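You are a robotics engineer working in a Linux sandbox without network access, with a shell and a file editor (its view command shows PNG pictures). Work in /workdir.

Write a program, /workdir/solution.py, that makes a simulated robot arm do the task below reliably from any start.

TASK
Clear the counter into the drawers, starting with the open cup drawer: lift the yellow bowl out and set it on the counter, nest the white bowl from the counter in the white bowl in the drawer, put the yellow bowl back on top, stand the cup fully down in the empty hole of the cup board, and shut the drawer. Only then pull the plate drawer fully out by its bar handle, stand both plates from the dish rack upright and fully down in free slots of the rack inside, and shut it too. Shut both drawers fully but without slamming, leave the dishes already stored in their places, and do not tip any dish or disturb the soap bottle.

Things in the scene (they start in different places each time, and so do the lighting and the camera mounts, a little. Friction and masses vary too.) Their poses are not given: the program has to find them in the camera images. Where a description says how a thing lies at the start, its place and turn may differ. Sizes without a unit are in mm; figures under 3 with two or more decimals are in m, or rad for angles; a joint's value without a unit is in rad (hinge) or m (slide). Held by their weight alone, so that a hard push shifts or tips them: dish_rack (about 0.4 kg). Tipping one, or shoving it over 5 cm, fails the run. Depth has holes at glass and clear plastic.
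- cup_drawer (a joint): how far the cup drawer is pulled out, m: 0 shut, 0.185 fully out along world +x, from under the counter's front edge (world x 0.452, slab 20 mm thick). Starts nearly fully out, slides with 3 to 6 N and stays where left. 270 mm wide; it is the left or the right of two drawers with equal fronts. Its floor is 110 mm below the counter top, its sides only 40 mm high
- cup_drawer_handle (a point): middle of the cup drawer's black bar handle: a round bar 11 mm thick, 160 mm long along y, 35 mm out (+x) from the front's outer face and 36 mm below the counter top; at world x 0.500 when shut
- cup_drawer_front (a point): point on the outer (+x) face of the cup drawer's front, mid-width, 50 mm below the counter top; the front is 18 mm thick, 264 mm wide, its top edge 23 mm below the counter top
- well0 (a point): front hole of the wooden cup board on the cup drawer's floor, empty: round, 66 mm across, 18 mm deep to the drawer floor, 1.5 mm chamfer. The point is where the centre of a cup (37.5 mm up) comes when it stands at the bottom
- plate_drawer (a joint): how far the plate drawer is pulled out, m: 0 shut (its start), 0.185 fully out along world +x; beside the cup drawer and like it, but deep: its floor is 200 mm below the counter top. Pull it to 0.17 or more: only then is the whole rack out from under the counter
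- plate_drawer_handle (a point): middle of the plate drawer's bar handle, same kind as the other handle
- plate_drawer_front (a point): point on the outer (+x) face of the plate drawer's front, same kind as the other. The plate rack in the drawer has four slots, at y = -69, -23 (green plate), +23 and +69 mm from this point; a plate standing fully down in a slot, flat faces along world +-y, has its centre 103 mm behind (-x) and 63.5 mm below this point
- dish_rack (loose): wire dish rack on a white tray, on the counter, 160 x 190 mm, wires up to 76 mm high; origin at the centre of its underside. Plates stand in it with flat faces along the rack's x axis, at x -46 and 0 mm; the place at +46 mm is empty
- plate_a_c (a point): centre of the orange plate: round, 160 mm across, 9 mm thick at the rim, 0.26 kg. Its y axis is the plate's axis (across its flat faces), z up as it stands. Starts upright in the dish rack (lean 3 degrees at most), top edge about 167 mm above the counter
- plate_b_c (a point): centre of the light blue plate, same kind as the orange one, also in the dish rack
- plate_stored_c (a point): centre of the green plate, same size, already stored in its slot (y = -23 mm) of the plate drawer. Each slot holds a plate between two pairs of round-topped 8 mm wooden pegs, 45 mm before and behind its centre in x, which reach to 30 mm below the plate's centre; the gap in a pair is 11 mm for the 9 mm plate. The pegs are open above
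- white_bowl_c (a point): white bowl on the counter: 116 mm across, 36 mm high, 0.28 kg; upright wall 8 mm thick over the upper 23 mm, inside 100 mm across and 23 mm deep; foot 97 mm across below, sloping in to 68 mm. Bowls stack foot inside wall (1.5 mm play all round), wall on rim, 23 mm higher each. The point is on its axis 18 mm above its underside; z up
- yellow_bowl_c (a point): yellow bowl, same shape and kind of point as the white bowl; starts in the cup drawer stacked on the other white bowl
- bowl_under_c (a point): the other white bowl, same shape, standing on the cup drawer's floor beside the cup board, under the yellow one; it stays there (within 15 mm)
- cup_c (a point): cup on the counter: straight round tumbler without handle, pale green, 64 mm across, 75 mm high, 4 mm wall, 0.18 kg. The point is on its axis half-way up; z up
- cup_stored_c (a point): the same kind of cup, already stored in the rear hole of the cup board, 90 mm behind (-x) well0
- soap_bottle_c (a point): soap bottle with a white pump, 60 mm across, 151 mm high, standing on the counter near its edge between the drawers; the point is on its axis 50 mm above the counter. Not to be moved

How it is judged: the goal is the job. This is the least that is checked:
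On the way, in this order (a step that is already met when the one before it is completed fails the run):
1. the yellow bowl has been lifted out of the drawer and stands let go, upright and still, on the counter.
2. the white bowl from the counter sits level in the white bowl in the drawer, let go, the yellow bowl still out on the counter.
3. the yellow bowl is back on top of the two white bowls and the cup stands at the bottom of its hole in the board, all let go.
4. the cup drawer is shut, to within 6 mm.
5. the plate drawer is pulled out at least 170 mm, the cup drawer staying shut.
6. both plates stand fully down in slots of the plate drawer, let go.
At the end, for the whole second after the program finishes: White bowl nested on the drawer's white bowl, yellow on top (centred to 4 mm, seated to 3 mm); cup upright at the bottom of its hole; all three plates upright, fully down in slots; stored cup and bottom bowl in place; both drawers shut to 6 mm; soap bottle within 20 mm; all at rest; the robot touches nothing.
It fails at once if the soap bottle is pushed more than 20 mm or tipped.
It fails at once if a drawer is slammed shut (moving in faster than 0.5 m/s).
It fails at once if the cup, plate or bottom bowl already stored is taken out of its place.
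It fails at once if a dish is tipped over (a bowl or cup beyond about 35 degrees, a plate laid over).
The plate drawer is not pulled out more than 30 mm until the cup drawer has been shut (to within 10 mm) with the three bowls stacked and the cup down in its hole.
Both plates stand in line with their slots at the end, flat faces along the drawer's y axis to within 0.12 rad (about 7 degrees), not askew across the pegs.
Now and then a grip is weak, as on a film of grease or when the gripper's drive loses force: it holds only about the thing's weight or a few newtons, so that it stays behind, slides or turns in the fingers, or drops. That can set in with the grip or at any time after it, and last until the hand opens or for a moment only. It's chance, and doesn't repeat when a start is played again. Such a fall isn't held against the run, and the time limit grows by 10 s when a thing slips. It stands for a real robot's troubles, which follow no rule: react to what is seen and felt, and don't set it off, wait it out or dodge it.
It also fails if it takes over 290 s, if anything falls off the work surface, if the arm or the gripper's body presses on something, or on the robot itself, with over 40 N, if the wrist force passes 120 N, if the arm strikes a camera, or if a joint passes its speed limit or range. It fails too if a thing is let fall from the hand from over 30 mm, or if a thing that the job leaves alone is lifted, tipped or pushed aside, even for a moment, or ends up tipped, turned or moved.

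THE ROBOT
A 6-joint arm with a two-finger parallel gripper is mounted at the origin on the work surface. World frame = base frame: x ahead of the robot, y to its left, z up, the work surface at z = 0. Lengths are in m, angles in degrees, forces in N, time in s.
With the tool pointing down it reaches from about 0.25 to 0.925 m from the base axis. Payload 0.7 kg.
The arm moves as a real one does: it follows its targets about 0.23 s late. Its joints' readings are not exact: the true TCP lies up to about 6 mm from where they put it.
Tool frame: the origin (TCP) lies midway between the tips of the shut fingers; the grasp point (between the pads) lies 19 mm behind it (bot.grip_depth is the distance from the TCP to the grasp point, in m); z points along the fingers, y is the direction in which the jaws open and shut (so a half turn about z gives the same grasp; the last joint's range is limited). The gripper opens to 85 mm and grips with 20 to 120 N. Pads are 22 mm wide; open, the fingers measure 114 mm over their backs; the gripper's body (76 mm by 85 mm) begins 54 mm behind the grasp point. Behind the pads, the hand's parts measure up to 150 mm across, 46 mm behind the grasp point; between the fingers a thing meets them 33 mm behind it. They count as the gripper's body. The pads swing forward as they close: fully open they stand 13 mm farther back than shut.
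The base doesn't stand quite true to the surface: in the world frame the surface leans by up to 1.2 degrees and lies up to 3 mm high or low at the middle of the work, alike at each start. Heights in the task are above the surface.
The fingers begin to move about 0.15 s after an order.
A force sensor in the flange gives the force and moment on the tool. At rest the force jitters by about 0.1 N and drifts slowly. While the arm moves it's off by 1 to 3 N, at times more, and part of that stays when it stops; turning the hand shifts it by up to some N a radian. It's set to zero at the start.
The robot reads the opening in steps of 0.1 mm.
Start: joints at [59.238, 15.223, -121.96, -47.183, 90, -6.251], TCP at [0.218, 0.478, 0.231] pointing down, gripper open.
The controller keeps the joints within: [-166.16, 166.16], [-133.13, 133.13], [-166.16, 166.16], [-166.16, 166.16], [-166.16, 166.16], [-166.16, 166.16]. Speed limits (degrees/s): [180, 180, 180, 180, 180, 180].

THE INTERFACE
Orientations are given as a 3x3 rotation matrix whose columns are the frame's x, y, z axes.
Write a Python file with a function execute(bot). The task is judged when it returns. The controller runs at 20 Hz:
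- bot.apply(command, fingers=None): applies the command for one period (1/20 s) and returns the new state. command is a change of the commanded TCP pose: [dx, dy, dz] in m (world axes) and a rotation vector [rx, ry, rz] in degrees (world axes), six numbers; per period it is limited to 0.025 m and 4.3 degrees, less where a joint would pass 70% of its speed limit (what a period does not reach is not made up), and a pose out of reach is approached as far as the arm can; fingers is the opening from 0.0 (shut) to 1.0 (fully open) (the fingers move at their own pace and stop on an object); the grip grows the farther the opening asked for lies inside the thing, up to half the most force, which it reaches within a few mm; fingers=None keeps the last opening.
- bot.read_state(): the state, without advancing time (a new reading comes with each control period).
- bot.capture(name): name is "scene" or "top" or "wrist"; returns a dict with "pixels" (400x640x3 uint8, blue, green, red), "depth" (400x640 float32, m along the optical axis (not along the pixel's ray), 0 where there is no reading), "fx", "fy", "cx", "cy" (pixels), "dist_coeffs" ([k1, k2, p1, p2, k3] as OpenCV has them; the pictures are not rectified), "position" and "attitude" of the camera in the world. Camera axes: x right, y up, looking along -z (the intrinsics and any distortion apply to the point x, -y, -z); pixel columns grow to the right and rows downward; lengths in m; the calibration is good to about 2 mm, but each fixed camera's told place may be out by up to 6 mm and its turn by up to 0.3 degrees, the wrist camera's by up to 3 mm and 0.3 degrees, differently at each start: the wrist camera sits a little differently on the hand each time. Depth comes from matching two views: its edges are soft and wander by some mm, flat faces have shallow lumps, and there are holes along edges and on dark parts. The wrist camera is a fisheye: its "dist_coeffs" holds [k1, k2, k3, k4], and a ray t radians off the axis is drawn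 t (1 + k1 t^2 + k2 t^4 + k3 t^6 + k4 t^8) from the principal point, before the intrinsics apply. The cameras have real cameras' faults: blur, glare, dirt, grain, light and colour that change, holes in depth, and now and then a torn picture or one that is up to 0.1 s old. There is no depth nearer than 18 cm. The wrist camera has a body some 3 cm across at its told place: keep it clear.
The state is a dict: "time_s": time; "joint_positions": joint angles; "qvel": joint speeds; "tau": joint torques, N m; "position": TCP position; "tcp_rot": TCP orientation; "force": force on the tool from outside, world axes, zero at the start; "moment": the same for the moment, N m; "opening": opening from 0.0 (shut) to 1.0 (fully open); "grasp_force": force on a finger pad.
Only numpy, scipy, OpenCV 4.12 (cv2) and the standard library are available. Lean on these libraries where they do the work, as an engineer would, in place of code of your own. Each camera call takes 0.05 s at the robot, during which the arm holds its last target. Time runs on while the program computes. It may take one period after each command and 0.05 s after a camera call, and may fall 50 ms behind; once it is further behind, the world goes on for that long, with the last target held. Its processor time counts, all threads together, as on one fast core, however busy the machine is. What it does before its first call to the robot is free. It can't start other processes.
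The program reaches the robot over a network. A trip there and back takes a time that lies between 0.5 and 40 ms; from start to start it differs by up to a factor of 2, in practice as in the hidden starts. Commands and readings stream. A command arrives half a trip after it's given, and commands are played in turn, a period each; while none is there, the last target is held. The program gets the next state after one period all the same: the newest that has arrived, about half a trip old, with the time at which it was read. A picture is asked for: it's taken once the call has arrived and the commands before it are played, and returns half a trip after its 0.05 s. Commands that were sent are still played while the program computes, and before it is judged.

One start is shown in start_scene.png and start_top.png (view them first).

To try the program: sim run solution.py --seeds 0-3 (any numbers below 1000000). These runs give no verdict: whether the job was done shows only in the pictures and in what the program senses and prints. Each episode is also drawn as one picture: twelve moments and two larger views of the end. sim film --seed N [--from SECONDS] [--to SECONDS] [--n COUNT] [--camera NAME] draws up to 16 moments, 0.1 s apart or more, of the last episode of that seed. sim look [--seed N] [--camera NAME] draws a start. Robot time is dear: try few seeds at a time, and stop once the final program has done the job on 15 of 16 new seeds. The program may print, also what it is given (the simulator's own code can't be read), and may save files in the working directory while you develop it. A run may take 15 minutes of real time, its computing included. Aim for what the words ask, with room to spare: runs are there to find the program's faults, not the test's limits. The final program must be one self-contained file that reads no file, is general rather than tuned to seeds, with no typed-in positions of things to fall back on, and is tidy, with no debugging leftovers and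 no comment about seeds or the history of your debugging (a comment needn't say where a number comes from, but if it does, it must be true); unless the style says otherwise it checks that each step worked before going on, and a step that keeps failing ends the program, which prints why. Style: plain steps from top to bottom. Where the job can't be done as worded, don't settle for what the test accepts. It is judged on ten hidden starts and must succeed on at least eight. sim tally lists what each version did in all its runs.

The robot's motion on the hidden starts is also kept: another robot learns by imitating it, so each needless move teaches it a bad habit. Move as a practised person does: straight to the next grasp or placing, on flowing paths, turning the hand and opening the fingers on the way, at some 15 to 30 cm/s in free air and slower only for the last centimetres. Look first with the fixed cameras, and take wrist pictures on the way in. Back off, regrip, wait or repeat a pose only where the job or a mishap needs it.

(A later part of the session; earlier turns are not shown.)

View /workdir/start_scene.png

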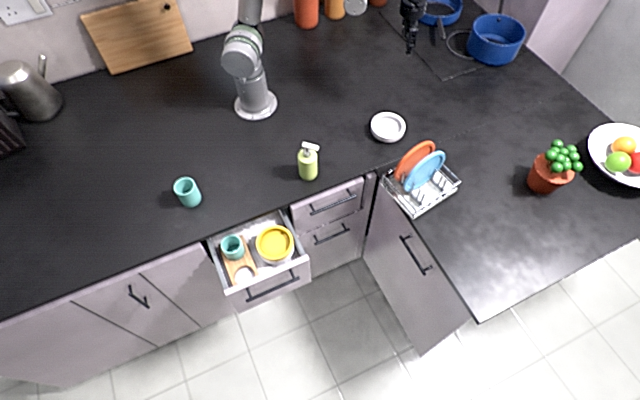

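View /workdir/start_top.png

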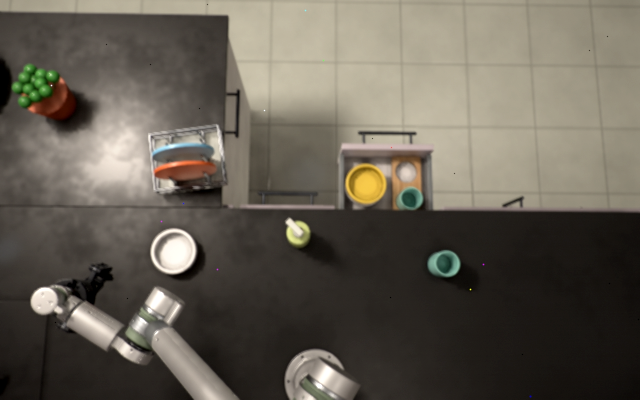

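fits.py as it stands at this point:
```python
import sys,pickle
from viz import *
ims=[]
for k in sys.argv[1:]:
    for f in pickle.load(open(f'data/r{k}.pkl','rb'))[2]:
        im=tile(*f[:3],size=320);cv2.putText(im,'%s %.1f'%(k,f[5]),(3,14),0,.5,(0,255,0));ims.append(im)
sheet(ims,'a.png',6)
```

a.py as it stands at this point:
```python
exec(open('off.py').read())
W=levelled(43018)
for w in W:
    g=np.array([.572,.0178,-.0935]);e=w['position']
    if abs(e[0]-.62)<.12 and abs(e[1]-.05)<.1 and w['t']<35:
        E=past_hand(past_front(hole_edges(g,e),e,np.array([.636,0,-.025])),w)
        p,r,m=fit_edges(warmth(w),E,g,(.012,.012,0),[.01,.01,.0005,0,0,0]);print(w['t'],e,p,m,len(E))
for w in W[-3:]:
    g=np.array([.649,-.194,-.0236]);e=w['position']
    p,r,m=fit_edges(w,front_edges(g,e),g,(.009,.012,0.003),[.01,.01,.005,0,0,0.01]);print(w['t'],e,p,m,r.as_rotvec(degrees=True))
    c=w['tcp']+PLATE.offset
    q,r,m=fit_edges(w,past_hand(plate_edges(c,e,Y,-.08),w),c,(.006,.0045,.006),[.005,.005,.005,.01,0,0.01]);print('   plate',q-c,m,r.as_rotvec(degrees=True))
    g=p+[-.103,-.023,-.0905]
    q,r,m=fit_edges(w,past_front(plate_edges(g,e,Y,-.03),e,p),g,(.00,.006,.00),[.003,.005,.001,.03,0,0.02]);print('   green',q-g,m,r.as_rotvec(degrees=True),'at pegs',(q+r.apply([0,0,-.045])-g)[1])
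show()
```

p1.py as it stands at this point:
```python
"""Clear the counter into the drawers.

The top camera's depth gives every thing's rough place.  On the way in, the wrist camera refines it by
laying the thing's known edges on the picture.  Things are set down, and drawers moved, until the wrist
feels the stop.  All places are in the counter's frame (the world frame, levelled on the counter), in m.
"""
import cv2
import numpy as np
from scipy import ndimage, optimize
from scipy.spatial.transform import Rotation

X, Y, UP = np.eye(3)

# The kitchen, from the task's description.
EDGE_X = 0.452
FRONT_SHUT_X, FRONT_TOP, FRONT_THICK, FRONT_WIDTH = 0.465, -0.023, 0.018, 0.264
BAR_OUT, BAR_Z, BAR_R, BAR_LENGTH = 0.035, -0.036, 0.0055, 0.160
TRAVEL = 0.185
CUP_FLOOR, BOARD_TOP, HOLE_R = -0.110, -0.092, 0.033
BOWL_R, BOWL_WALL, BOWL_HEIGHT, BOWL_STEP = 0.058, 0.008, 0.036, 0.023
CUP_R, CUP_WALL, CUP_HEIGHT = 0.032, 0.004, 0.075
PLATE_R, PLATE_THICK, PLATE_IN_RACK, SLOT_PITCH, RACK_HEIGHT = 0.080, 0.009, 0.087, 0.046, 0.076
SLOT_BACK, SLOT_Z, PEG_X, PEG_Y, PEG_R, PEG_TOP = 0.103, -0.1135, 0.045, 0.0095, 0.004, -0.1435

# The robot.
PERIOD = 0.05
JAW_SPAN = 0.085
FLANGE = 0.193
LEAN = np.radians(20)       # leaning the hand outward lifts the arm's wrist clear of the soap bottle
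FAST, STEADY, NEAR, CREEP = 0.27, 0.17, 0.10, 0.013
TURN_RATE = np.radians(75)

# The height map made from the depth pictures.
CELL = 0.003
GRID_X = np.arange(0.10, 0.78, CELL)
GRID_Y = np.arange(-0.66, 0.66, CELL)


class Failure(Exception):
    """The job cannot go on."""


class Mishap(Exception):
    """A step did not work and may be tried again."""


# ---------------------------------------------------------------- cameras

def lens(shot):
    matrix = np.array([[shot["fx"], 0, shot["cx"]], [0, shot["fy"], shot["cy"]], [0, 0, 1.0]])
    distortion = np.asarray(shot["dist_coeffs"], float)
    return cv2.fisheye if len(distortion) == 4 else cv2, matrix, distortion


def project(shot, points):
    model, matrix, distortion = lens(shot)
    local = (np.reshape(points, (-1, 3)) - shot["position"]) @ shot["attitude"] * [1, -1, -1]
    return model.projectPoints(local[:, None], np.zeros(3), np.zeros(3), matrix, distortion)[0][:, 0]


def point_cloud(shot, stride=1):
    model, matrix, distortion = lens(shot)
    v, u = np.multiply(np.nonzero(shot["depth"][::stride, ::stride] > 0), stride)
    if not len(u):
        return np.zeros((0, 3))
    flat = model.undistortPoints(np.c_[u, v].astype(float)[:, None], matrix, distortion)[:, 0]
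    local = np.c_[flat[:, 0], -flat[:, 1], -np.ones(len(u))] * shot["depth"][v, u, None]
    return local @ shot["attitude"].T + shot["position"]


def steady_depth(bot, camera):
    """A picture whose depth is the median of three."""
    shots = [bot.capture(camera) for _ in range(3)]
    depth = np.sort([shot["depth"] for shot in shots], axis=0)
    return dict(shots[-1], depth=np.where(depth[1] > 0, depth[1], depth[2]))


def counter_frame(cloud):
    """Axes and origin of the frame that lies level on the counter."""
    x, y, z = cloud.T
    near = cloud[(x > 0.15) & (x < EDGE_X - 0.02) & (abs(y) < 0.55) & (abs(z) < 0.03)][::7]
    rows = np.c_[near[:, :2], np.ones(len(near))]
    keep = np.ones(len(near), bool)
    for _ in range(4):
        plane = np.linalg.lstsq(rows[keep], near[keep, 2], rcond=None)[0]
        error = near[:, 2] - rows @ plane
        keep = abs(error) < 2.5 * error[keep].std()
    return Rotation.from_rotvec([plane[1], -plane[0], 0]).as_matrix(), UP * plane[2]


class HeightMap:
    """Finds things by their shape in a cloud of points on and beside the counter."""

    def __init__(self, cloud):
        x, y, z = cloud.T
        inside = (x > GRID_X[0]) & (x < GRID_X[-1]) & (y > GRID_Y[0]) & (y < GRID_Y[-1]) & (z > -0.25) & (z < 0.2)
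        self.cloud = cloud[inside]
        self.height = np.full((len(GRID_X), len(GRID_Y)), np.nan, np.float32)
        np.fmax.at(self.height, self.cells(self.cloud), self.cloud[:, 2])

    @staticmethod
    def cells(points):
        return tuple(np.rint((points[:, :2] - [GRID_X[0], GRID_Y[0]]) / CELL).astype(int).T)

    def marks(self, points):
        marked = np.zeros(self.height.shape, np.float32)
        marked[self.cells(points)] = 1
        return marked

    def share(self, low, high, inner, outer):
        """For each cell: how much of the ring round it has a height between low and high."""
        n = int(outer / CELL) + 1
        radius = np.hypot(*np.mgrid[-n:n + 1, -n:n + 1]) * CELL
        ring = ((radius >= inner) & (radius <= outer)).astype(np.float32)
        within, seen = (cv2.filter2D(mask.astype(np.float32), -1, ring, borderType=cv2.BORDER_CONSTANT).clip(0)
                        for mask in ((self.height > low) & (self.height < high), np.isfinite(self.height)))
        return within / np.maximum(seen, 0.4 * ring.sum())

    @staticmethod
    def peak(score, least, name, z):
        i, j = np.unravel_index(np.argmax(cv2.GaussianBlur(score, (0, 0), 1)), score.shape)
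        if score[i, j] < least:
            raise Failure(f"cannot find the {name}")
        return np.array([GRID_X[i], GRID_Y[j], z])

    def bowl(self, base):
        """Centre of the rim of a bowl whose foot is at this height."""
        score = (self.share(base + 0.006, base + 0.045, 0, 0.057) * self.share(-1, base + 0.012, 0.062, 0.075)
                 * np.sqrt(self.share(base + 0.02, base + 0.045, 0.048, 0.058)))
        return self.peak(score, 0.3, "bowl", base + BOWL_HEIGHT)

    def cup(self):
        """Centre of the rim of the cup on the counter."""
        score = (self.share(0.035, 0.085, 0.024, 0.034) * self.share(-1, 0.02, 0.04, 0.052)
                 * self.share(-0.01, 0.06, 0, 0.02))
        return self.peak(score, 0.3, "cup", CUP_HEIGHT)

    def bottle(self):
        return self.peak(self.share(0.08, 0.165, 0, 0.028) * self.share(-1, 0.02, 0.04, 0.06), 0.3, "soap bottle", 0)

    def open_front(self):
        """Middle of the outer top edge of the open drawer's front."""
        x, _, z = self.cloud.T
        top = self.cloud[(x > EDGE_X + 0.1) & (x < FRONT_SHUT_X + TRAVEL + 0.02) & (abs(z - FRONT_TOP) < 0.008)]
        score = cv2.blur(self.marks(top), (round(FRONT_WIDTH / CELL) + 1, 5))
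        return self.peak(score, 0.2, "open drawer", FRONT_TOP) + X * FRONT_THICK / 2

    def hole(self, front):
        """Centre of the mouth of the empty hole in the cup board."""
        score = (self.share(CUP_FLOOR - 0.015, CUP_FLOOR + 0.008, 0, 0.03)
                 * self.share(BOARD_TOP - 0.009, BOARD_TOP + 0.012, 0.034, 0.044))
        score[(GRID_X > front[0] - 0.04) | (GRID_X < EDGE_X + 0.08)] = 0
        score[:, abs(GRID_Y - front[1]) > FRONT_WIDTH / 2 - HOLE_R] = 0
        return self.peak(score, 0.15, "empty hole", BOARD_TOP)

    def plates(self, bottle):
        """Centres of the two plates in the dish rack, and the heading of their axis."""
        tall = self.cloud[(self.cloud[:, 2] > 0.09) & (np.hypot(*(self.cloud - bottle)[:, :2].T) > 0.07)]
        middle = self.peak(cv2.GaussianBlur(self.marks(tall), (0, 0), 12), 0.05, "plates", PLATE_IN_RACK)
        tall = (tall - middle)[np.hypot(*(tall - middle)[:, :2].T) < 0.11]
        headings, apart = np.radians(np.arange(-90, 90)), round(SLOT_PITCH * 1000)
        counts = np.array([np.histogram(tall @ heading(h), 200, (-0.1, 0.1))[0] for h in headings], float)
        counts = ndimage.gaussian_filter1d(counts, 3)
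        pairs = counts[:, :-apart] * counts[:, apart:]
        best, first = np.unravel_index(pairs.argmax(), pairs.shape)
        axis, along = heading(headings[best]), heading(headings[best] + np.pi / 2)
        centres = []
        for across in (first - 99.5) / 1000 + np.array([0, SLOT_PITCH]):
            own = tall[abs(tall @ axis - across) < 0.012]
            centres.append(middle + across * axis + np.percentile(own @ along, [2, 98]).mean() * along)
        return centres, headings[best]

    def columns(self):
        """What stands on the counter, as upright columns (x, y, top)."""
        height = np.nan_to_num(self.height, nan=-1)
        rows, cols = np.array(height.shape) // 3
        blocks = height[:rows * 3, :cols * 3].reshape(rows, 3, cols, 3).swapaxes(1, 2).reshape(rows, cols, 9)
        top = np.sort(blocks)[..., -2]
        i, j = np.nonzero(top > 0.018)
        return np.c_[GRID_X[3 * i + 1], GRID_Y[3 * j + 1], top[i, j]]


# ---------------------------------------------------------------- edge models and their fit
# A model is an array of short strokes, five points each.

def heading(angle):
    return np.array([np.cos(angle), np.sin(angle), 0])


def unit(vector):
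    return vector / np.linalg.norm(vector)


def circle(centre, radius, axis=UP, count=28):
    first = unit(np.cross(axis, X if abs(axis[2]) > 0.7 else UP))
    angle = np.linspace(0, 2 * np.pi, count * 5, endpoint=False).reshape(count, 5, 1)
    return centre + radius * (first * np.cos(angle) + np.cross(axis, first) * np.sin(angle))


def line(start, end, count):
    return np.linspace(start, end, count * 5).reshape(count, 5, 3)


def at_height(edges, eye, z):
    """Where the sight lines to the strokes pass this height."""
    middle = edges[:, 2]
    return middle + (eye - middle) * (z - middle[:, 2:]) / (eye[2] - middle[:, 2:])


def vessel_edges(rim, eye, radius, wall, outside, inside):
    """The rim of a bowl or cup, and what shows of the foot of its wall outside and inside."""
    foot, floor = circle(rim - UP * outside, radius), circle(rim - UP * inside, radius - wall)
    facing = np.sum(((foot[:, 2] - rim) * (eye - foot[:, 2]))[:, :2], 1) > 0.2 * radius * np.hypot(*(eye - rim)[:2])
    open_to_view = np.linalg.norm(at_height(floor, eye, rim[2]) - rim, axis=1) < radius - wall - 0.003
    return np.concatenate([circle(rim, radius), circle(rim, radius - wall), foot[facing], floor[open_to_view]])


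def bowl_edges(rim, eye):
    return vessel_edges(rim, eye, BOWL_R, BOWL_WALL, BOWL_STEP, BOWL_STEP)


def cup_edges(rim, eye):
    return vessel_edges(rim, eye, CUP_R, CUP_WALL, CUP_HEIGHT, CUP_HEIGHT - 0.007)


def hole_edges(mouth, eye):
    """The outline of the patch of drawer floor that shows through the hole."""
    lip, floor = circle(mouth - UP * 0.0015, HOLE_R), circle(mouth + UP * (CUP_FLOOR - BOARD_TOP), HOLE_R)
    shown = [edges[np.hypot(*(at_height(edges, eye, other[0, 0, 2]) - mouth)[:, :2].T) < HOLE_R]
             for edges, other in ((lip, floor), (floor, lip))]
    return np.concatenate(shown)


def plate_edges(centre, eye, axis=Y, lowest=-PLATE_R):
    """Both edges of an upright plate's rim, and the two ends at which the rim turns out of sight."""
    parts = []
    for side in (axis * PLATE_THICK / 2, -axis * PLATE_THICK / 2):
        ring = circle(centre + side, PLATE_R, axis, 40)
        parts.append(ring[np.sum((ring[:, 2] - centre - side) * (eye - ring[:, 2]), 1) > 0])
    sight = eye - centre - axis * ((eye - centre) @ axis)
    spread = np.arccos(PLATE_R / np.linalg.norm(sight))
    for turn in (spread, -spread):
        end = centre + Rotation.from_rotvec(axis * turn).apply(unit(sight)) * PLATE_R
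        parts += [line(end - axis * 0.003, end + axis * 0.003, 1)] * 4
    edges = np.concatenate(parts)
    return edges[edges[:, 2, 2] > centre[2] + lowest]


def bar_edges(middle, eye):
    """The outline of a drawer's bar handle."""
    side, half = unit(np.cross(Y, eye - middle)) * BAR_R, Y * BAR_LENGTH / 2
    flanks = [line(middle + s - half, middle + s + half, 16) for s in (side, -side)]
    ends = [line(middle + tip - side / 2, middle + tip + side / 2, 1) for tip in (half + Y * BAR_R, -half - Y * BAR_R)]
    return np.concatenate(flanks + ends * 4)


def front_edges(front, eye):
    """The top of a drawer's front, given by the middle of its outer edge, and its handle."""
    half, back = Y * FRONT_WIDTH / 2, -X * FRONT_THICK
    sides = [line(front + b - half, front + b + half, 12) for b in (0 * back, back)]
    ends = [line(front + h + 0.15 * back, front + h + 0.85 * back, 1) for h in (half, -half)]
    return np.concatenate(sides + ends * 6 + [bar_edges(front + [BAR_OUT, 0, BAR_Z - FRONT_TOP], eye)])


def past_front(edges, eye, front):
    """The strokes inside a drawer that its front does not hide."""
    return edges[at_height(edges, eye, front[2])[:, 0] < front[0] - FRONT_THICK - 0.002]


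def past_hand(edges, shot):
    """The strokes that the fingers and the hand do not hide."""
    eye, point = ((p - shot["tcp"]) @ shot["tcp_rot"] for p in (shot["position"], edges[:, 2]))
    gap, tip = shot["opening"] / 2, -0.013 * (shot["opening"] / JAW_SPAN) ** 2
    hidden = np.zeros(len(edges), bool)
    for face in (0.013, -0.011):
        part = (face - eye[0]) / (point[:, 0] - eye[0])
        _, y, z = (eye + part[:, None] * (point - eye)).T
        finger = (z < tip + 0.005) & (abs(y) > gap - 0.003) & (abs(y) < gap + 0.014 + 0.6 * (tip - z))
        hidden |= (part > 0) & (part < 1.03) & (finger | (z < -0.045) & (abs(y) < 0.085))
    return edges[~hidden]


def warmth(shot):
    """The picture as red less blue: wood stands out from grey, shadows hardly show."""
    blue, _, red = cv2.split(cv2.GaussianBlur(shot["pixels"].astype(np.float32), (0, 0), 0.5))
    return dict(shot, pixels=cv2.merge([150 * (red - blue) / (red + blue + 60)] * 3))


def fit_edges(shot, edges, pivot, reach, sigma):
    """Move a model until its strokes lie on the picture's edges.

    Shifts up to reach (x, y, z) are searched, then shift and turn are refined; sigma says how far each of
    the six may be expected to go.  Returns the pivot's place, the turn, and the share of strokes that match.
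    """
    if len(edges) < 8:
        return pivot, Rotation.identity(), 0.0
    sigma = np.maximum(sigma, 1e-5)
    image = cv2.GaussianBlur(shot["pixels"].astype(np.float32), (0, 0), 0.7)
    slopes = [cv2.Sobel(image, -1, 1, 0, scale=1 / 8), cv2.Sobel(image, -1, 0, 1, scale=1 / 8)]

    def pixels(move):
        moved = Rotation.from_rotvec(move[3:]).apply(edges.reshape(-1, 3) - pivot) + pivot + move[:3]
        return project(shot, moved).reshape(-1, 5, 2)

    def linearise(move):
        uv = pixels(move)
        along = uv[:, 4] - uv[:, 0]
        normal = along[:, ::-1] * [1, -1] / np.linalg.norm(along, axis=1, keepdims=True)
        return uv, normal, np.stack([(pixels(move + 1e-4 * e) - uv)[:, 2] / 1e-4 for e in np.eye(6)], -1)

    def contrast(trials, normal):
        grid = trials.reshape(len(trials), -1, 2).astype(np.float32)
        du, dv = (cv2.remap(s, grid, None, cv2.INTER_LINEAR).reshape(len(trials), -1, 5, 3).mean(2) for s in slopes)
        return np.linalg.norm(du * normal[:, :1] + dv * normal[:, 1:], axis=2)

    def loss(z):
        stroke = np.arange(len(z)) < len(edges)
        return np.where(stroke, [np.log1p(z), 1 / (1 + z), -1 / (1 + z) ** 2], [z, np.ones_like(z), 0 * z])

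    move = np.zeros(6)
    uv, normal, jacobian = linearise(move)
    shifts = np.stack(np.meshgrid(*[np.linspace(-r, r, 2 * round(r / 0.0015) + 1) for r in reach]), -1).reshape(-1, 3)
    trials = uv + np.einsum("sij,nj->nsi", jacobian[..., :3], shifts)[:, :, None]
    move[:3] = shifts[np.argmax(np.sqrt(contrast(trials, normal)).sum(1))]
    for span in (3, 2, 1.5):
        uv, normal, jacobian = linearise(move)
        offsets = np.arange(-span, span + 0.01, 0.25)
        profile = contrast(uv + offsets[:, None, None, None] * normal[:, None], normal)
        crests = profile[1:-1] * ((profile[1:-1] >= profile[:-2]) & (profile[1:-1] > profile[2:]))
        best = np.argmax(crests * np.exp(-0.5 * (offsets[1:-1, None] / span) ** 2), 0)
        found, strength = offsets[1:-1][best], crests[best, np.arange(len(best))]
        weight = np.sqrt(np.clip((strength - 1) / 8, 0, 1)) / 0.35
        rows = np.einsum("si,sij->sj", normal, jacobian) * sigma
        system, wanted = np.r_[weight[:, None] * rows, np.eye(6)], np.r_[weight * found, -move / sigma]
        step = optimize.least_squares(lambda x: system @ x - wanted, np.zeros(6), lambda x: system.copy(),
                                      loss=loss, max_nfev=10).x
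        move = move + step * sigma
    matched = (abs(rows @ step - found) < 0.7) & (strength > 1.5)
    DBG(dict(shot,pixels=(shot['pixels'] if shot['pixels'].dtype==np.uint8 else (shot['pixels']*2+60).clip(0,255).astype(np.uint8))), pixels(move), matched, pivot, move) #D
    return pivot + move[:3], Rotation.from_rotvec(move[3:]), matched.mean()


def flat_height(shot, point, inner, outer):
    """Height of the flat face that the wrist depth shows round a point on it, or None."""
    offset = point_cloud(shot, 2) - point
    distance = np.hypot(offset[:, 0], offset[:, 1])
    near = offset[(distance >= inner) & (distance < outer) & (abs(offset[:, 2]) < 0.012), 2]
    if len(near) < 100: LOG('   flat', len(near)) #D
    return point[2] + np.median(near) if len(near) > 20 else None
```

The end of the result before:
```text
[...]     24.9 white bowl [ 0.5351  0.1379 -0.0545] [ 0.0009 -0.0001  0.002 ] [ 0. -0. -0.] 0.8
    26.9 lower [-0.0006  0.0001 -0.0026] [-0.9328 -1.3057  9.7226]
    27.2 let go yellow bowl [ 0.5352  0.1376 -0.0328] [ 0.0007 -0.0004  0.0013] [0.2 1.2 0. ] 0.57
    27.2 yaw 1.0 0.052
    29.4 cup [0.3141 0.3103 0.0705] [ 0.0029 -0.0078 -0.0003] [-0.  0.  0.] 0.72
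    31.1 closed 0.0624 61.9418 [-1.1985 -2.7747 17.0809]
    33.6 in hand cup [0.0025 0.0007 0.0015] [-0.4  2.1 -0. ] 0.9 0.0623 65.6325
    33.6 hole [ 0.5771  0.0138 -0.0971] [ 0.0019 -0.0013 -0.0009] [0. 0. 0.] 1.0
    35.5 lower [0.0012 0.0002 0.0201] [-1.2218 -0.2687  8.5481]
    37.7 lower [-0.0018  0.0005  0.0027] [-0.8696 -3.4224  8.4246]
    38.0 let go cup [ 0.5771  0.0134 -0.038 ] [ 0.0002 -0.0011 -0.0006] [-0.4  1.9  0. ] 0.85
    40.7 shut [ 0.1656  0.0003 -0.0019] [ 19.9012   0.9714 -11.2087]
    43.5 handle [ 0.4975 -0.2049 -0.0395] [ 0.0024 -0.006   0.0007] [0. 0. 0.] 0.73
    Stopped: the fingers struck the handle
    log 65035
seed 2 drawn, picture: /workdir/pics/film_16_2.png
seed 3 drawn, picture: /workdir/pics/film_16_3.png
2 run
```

```bash
cd /workdir; python3 fits.py 11072 65035
```

View /workdir/a.png

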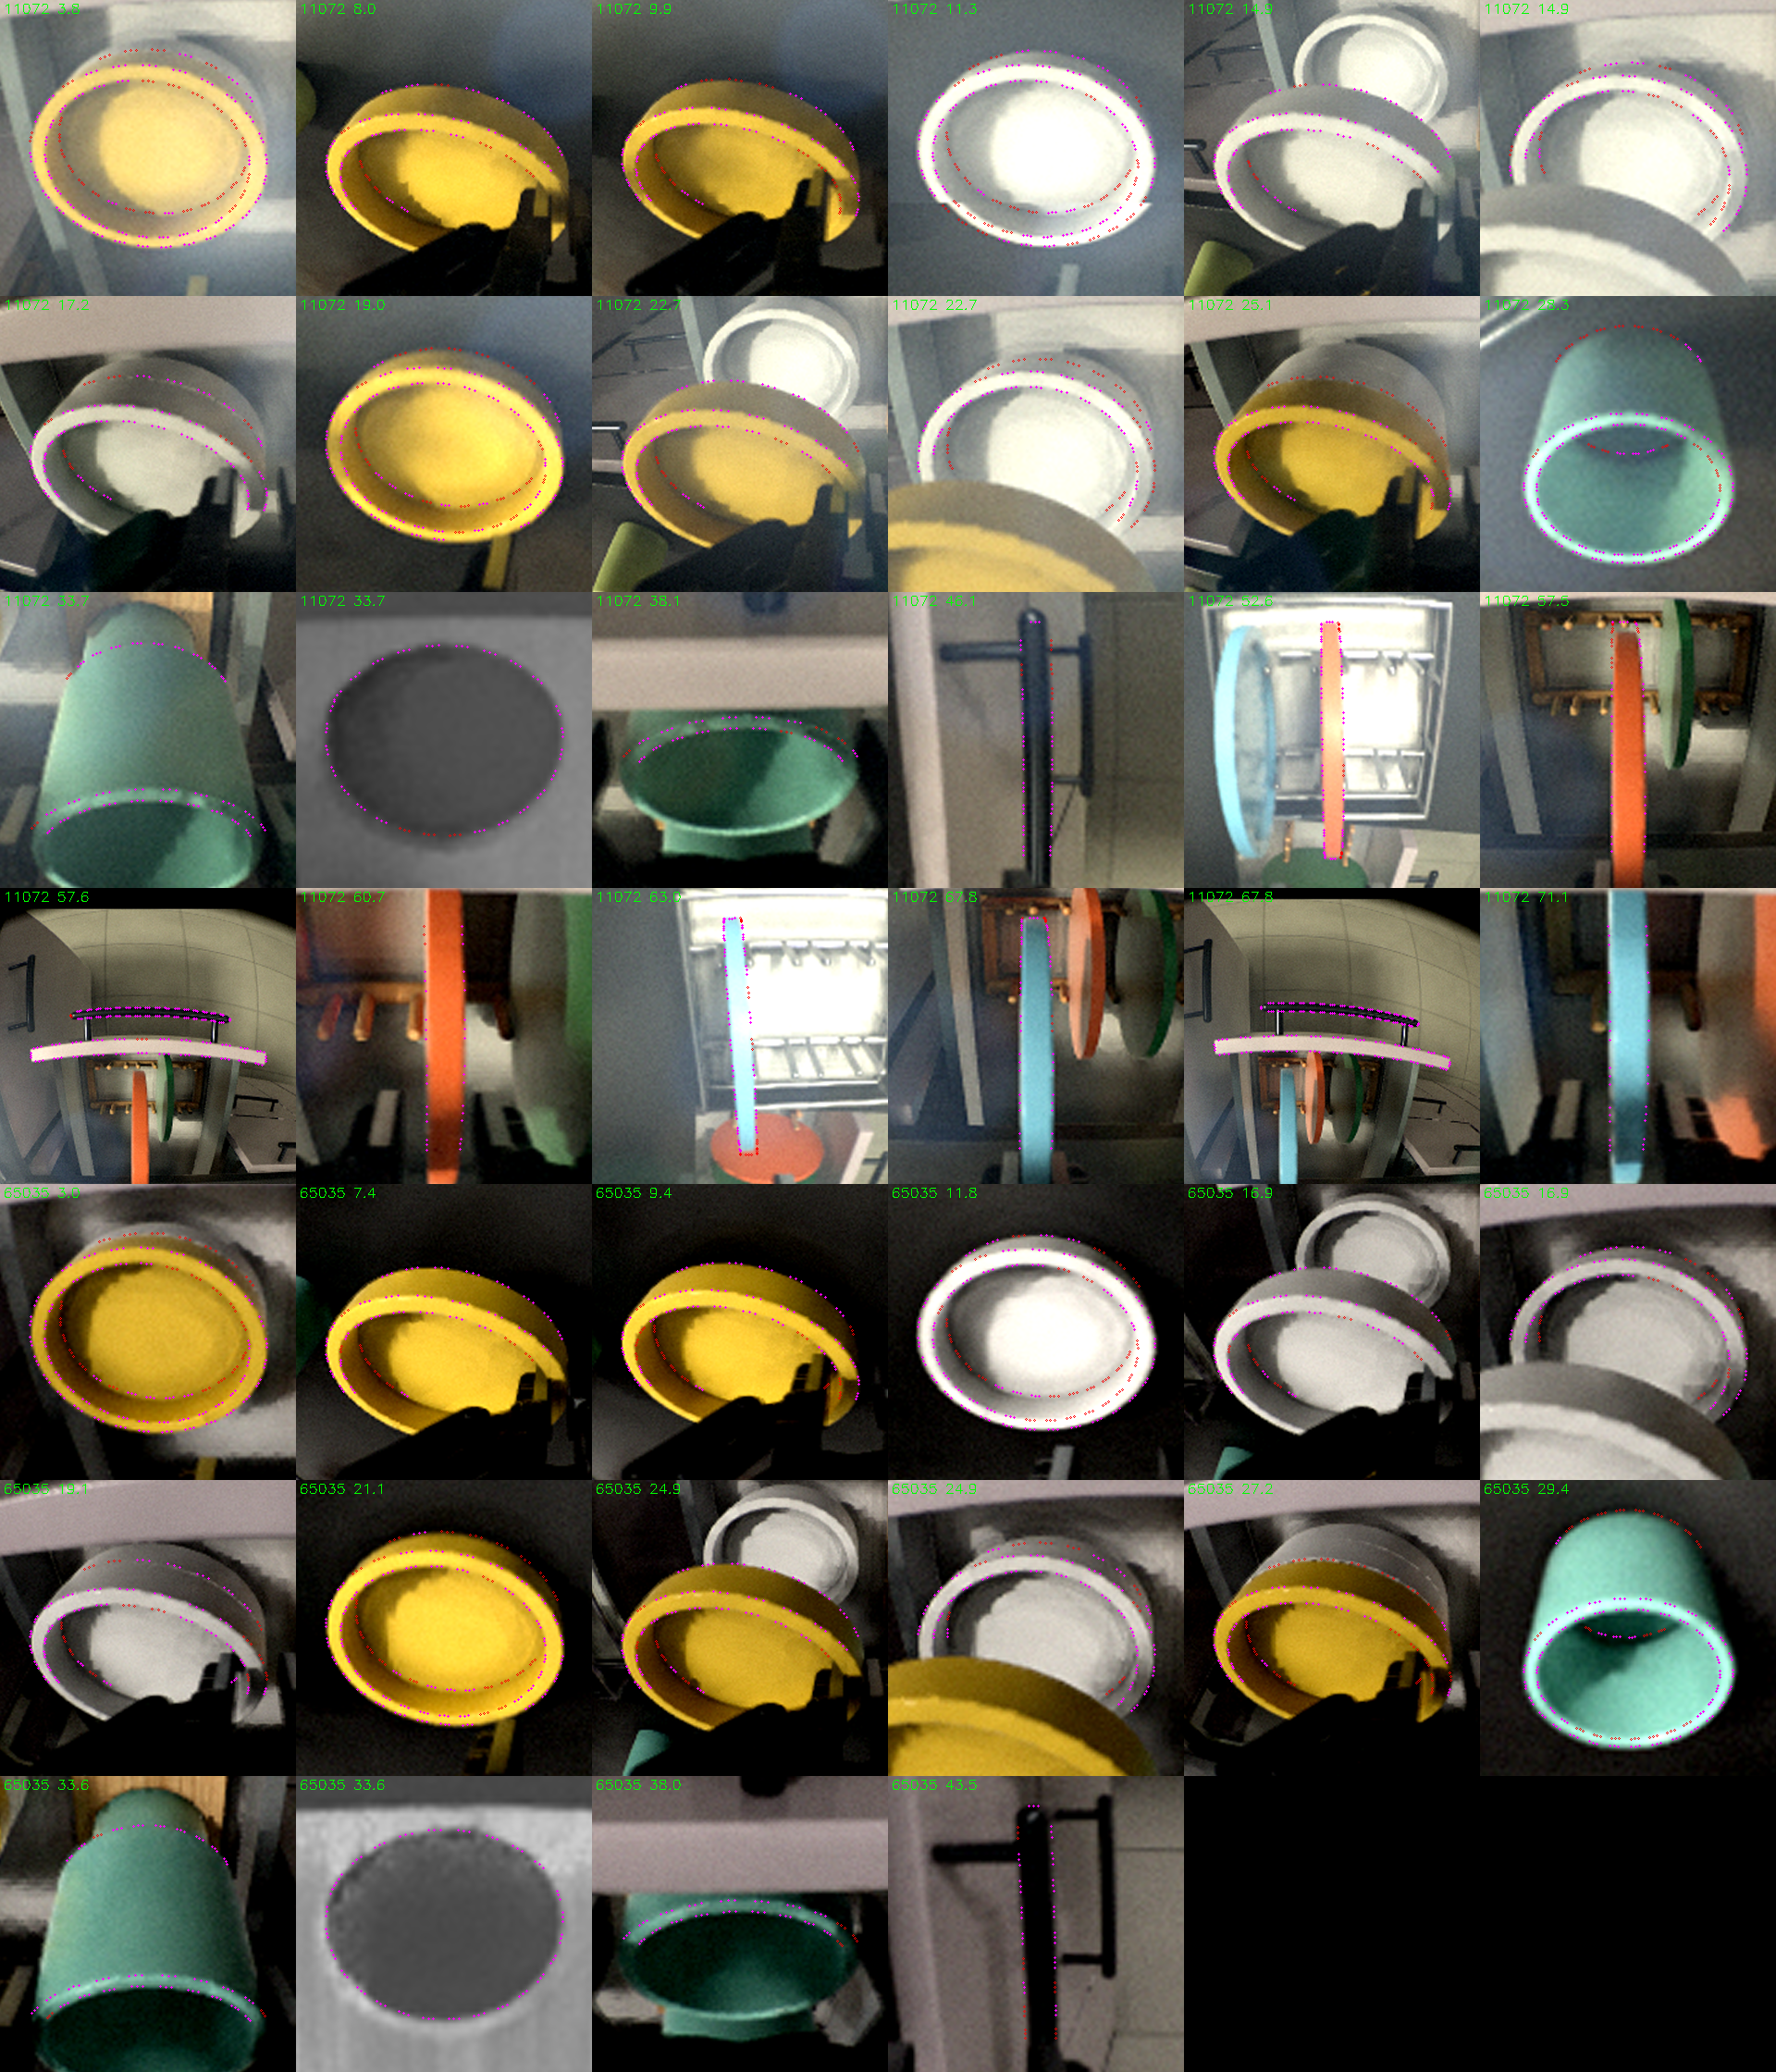

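```bash
cd /workdir; python3 - <<'E'
s=open('p1.py').read()
s=s.replace('''        finger = (z < tip + 0.005) & (abs(y) > gap - 0.003) & (abs(y) < gap + 0.014 + 0.6 * (tip - z))
        hidden |= (part > 0) & (part < 1.03) & (finger | (z < -0.045) & (abs(y) < 0.085))''','''        inside, outside = np.interp(z, [-0.1, tip - 0.04], [min(gap, 0.01), gap]), gap + 0.014 + 0.6 * (tip - z)
        finger = (z < tip + 0.005) & (abs(y) > 0.92 * inside) & (abs(y) < outside)
        hidden |= (part > 0) & (part < 1.03) & (finger | (z < -0.08) & (abs(y) < 0.085))''')
s=s.replace('''def cup_edges(rim, eye):
    return vessel_edges(rim, eye, CUP_R, CUP_WALL, CUP_HEIGHT, CUP_HEIGHT - 0.007)''','''def cup_edges(rim, eye):
    spread = np.arccos(CUP_R / max(np.hypot(*(eye - rim)[:2]), CUP_R))
    tops = [rim + CUP_R * heading(np.arctan2(*(eye - rim)[1::-1]) + turn) for turn in (spread, -spread)]
    flanks = [line(top - UP * 0.005, top - UP * (CUP_HEIGHT - 0.005), 5) for top in tops]
    return np.concatenate([vessel_edges(rim, eye, CUP_R, CUP_WALL, CUP_HEIGHT - CF, CUP_HEIGHT - 0.006)] + flanks)''')
open('p1.py','w').write(s)
E
cat > a.py <<'E'
exec(open('off.py').read())
for k,tp,th,tl in ((43018,29.7,34.1,None),(11072,28.3,33.7,38.1),(65035,29.4,33.6,38.0)):
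    W=levelled(k);log,shots,F=load(k)
    g=lambda t:min(W,key=lambda w:abs(w['t']-t))
    f=min(F,key=lambda f:abs(f[5]-tp));c=f[3]+f[4][:3]
    for CF in (0,.002,.004):
        w=g(tp);p,r,m=fit_edges(w,past_hand(cup_edges(c,w['position']),w),c,(.003,.003,.003),[.005]*3+[.03,.03,0]);print(k,CF,'counter',p-c,r.as_rotvec(degrees=True).round(1),round(m,2),end=' | ')
        if CF!=.002:D.pop()
        w=g(th);u=w['tcp']+CUP.offset;p,r,m=fit_edges(w,past_hand(cup_edges(u,w['position']),w),u,(.006,.003,.006),[.005]*3+[.03,.03,0]);print('hand',p-u,r.as_rotvec(degrees=True).round(1),round(m,2),'foot',p-u-r.apply(UP*.075)+UP*.075)
        if CF!=.002:D.pop()
W=levelled(11072)
for t in (57.5,60.7,67.8,71.1):
    w=min(W,key=lambda w:abs(w['t']-t));u=w['tcp']+PLATE.offset;p,r,m=fit_edges(w,past_hand(plate_edges(u,w['position']),w),u,(.006,.003,.006),[.005]*3+[.01,0,0.01]);print('plate',p-u,r.as_rotvec(degrees=True).round(1),round(m,2))
for t in (14.9,17.2):
    w=min(W,key=lambda w:abs(w['t']-t));u=w['tcp']+BOWL.offset;p,r,m=fit_edges(w,past_hand(bowl_edges(u,w['position']),w),u,(.006,.003,.006),[.005]*3+[.03,0.03,0.0]);print('bowl',p-u,r.as_rotvec(degrees=True).round(1),round(m,2))
show()
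log,shots,F=load(65035);p=shots[0][2]['position'].copy()
for c,f,s in log:
    p=p+c[:3]
    if 33.3<s['time_s']<38.3 and round(s['time_s']/.05)%2==0 or 40<s['time_s']<41: print(round(s['time_s'],2),s['position'],((s['position']-p)*1e3).round(1),s['force'].round(1))
E
python3 a.py
```

View /workdir/a.png

```text
43018 0 counter [-0.0003  0.0001 -0.0007] [ 0.5  1.5 -0. ] 0.8 | hand [-0.0006  0.0007 -0.0021] [ 0.8  1.7 -0. ] 0.79 foot [-0.0029  0.0017 -0.0021]
43018 0.002 counter [-0.0001  0.0001 -0.0002] [ 0.6  1.  -0. ] 0.78 | hand [ 0.0001  0.0008 -0.0016] [ 0.8  1.3 -0. ] 0.69 foot [-0.0015  0.0019 -0.0016]
43018 0.004 counter [ 0.0002  0.0001 -0.    ] [ 0.5  0.8 -0. ] 0.85 | hand [ 0.0012  0.001  -0.0009] [0.5 0.9 0. ] 0.6 foot [ 0.0001  0.0016 -0.0009]
11072 0 counter [-0.0005  0.0004 -0.0008] [-0.3  1.1 -0. ] 0.83 | hand [ 0.0001 -0.0001 -0.0014] [0.  0.9 0. ] 0.77 foot [-0.0011 -0.0001 -0.0014]
11072 0.002 counter [-0.0003  0.0003 -0.0006] [-0.5  0.8 -0. ] 0.87 | hand [ 0.0007 -0.0002 -0.001 ] [-0.   0.6 -0. ] 0.79 foot [-0.0002 -0.0003 -0.001 ]
11072 0.004 counter [-0.0003  0.0002 -0.0005] [-0.7  0.4 -0. ] 0.9 | hand [ 0.0013 -0.0002 -0.0006] [-0.2  0.3  0. ] 0.76 foot [ 0.001  -0.0005 -0.0006]
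65035 0 counter [-0.0008 -0.     -0.0012] [ 0.5  1.3 -0. ] 0.76 | hand [-0.0002  0.0003 -0.0013] [-0.   0.9 -0. ] 0.68 foot [-0.0014  0.0003 -0.0013]
65035 0.002 counter [-0.0006 -0.     -0.001 ] [ 0.4  0.7 -0. ] 0.79 | hand [ 0.0005  0.0004 -0.0008] [-0.1  0.5 -0. ] 0.72 foot [-0.0002  0.0003 -0.0008]
65035 0.004 counter [-0.0005 -0.     -0.001 ] [ 0.3  0.1 -0. ] 0.91 | hand [ 0.0012  0.0004 -0.0004] [-0.3  0.1  0. ] 0.75 foot [ 0.001   0.0001 -0.0004]
plate [0.0048 0.0003 0.0021] [ 0.2 -0.  -0.3] 0.8
plate [ 0.     -0.0007 -0.0037] [ 0.5 -0.   0.6] 0.55
plate [ 0.0003  0.0001 -0.0028] [ 0.1 -0.  -0.3] 0.83
plate [ 0.0058 -0.0005  0.0012] [ 0.3 -0.   1. ] 0.63
bowl [-0.0014  0.0002 -0.0025] [-0.4  1.   0. ] 0.83
bowl [-0.0003 -0.0005 -0.001 ] [0.3 0.2 0. ] 0.82
33.39 [0.5176 0.018  0.0595] [-2.6  2.1  2.6] [ 0.2 -2.1 -2.3]
33.49 [0.5188 0.0172 0.0581] [-1.3  1.3  1.2] [-0.2 -1.7 -2.3]
33.59 [0.5196 0.0168 0.0578] [-0.5  1.   0.9] [ 0.2 -1.7 -2.4]
33.69 [0.52   0.0165 0.0577] [-0.4  0.7  0.9] [-0.  -1.1 -2.5]
33.79 [0.5202 0.0164 0.0576] [-3.2  0.6  2.2] [ 0.  -1.5 -2.5]
33.89 [0.5214 0.0162 0.0572] [-11.4   0.8   6.2] [-0.7 -1.4 -2.4]
33.99 [0.5263 0.0159 0.0558] [-20.6   1.   11.5] [-0.4 -1.6 -2.1]
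34.09 [0.535  0.0153 0.0518] [-25.3   1.   15.1] [-0.  -2.  -2.1]
34.19 [0.5466 0.0146 0.0458] [-21.6   0.6  17.7] [ 0.6 -2.2 -1.9]
34.29 [0.5577 0.0139 0.0385] [-12.6   0.1  20. ] [ 0.9 -1.9 -2.3]
34.39 [0.5643 0.0135 0.0298] [-6.1 -0.2 21.3] [ 0.3 -2.2 -1.7]
34.49 [0.5672 0.0133 0.0201] [-3.2 -0.2 21.6] [ 0.6 -1.8 -2.6]
34.59 [0.5691 0.0131 0.0106] [-1.3 -0.2 22.1] [ 0.2 -1.6 -2.3]
34.69 [0.5699 0.0131 0.0008] [-0.5 -0.1 22.3] [ 0.6 -1.9 -2. ]
34.79 [ 0.5703  0.0131 -0.0091] [-0.1 -0.  22.4] [ 0.4 -1.5 -2.1]
34.89 [ 0.5705  0.0131 -0.019 ] [ 0.1  0.1 21.8] [ 1.  -1.4 -1.4]
34.99 [ 0.5705  0.0131 -0.0288] [ 0.1  0.2 18.4] [ 0.7 -1.7 -2.3]
35.09 [ 0.5704  0.0131 -0.0377] [-0.   0.2 12.5] [ 0.1 -1.7 -1.8]
35.19 [ 0.5702  0.0131 -0.0442] [-0.2  0.3  7.4] [ 0.2 -1.9 -2.5]
35.29 [ 0.5703  0.0131 -0.048 ] [-0.1  0.3  4.9] [-0.1 -1.7 -1.8]
35.39 [ 0.5706  0.0131 -0.0501] [0.2 0.3 4.1] [ 0.3 -1.5 -1.6]
35.49 [ 0.5712  0.013  -0.0513] [0.8 0.3 4.3] [-1.2 -1.5  6.3]
35.59 [ 0.5714  0.013  -0.0523] [ 1.   0.2 -1.1] [ 1.1 -1.9 -1.9]
35.69 [ 0.5712  0.013  -0.0527] [ 1.   0.2 -1.7] [ 1.2 -3.  -1.8]
35.79 [ 0.5712  0.013  -0.0527] [ 1.4  0.3 -2.2] [ 1.3 -3.2 -1.8]
35.89 [ 0.5711  0.013  -0.0527] [ 1.6  0.3 -2.4] [ 1.9 -3.7 -1.6]
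35.99 [ 0.5711  0.013  -0.0521] [ 1.8  0.4 -1.1] [ 1.3 -3.4 -2.4]
36.09 [ 0.5713  0.013  -0.0511] [2.1 0.4 1.2] [ 0.9 -1.9 -2. ]
36.19 [ 0.5707  0.013  -0.0511] [1.5 0.5 2.6] [ 2.2 -3.4 -1.9]
36.29 [ 0.5705  0.013  -0.0511] [1.3 0.5 3.8] [ 2.1 -4.1 -2. ]
36.39 [ 0.5706  0.013  -0.0511] [1.4 0.5 5.1] [ 1.6 -3.9 -2.4]
36.49 [ 0.5708  0.013  -0.0512] [1.6 0.5 6.3] [ 1.  -3.1 -1.5]
36.59 [ 0.5707  0.0129 -0.0528] [1.5 0.5 6. ] [ 2.4 -4.5 -1.4]
36.69 [ 0.5703  0.0129 -0.055 ] [1.1 0.5 5.1] [ 3.1 -5.3 -1.1]
36.79 [ 0.5694  0.0129 -0.0572] [0.2 0.5 4.2] [ 2.6 -6.4 -1. ]
36.89 [ 0.5688  0.013  -0.0591] [-0.4  0.6  3.6] [ 2.9 -6.2 -0.6]
36.99 [ 0.5685  0.013  -0.0607] [-0.7  0.6  3.3] [ 3.2 -6.6 -0.8]
37.09 [ 0.5682  0.013  -0.0622] [-1.   0.6  3.1] [ 3.4 -6.7 -0.7]
37.19 [ 0.5679  0.0129 -0.0635] [-1.3  0.6  3.1] [ 3.2 -6.5 -0.8]
37.29 [ 0.5676  0.0129 -0.0649] [-1.6  0.6  3. ] [ 3.2 -7.  -0.3]
37.39 [ 0.5673  0.0128 -0.0664] [-2.   0.5  2.9] [ 3.3 -5.8 -0.6]
37.49 [ 0.567   0.0128 -0.0678] [-2.3  0.5  2.7] [ 3.4 -6.  -0.7]
37.59 [ 0.5669  0.0127 -0.0689] [-2.3  0.5  2.9] [ 0.1 -6.4 11.8]
37.69 [ 0.5674  0.0128 -0.069 ] [-1.8  0.4 -0.1] [-3.2 -4.5 18.8]
37.79 [ 0.5681  0.0127 -0.069 ] [-1.1  0.4 -0.1] [-1.4 -3.8 14.7]
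37.89 [ 0.5678  0.0129 -0.0694] [-1.4  0.6 -0.4] [ 1.5 -1.2  0.1]
38.09 [ 0.5672  0.013  -0.0697] [-2.   0.6 -2. ] [ 0.3 -1.5 -0.6]
38.19 [ 0.5675  0.0129 -0.0695] [-1.7  0.5 -8.5] [ 0.2 -1.9 -0.7]
38.29 [ 0.5667  0.013  -0.0693] [ -2.5   0.4 -21.8] [-0.1 -1.9 -1. ]
40.04 [ 0.7117  0.0796 -0.0465] [-0.5 -0.7  6.7] [ 0.2 -1.8 -1. ]
40.09 [ 0.7117  0.0799 -0.0488] [-0.3 -0.4  4.3] [ 0.5 -1.7 -1.2]
40.14 [ 0.7119  0.0801 -0.0502] [ 0.5 -0.2  3. ] [ 0.3 -1.7 -0.8]
40.19 [ 0.7121  0.0803 -0.0509] [ 2.1 -0.   2.3] [-0.2 -1.8 -0.6]
40.24 [ 0.7123  0.0804 -0.0512] [4.8 0.1 2. ] [ 0.1 -1.6 -1. ]
40.29 [ 0.7128  0.0805 -0.0511] [8.9 0.2 2.1] [ 0.2 -1.6 -0.6]
40.34 [ 0.7134  0.0806 -0.051 ] [13.9  0.3  2.2] [ 0.7 -1.8 -0.1]
40.39 [ 0.7119  0.0806 -0.0522] [17.4  0.3  1. ] [ 1.4 -1.7 -0. ]
40.44 [ 0.708   0.0806 -0.0544] [18.9  0.3 -1.2] [ 1.1 -1.8 -1.1]
40.49 [ 0.7034  0.0805 -0.0559] [20.3  0.2 -2.7] [ 1.  -2.  -1.1]
40.54 [ 0.699   0.0805 -0.0562] [22.7  0.2 -3. ] [ 0.2 -1.6 -0.9]
40.59 [ 0.6947  0.0806 -0.0559] [25.8  0.2 -2.7] [ 0.1 -2.1 -0.6]
40.64 [ 0.6899  0.0806 -0.0555] [29.1  0.3 -2.3] [ 0.5 -1.6 -0.8]
40.69 [ 0.6852  0.0806 -0.055 ] [32.8  0.3 -1.8] [ 20.1  -1.  -12.2]
40.74 [ 0.6796  0.0806 -0.0551] [-5.6  0.2 -1.9] [ 7.2 -0.8 -7. ]
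40.79 [ 0.6726  0.0805 -0.0552] [-12.7   0.2  -2.1] [ 0.3 -1.2 -1. ]
40.84 [ 0.6693  0.0806 -0.0551] [-16.4   0.3  -2.4] [-1.1 -1.4 -0.9]
40.89 [ 0.6699  0.0807 -0.0547] [-16.8   0.3  -3.1] [-0.4 -1.7 -1.8]
40.94 [ 0.6716  0.0807 -0.0537] [-16.9   0.4  -3.8] [ 0.7 -1.3 -1.3]
40.99 [ 0.6741  0.0808 -0.0521] [-16.9   0.4  -4.7] [ 0.5 -2.2 -0.7]
```

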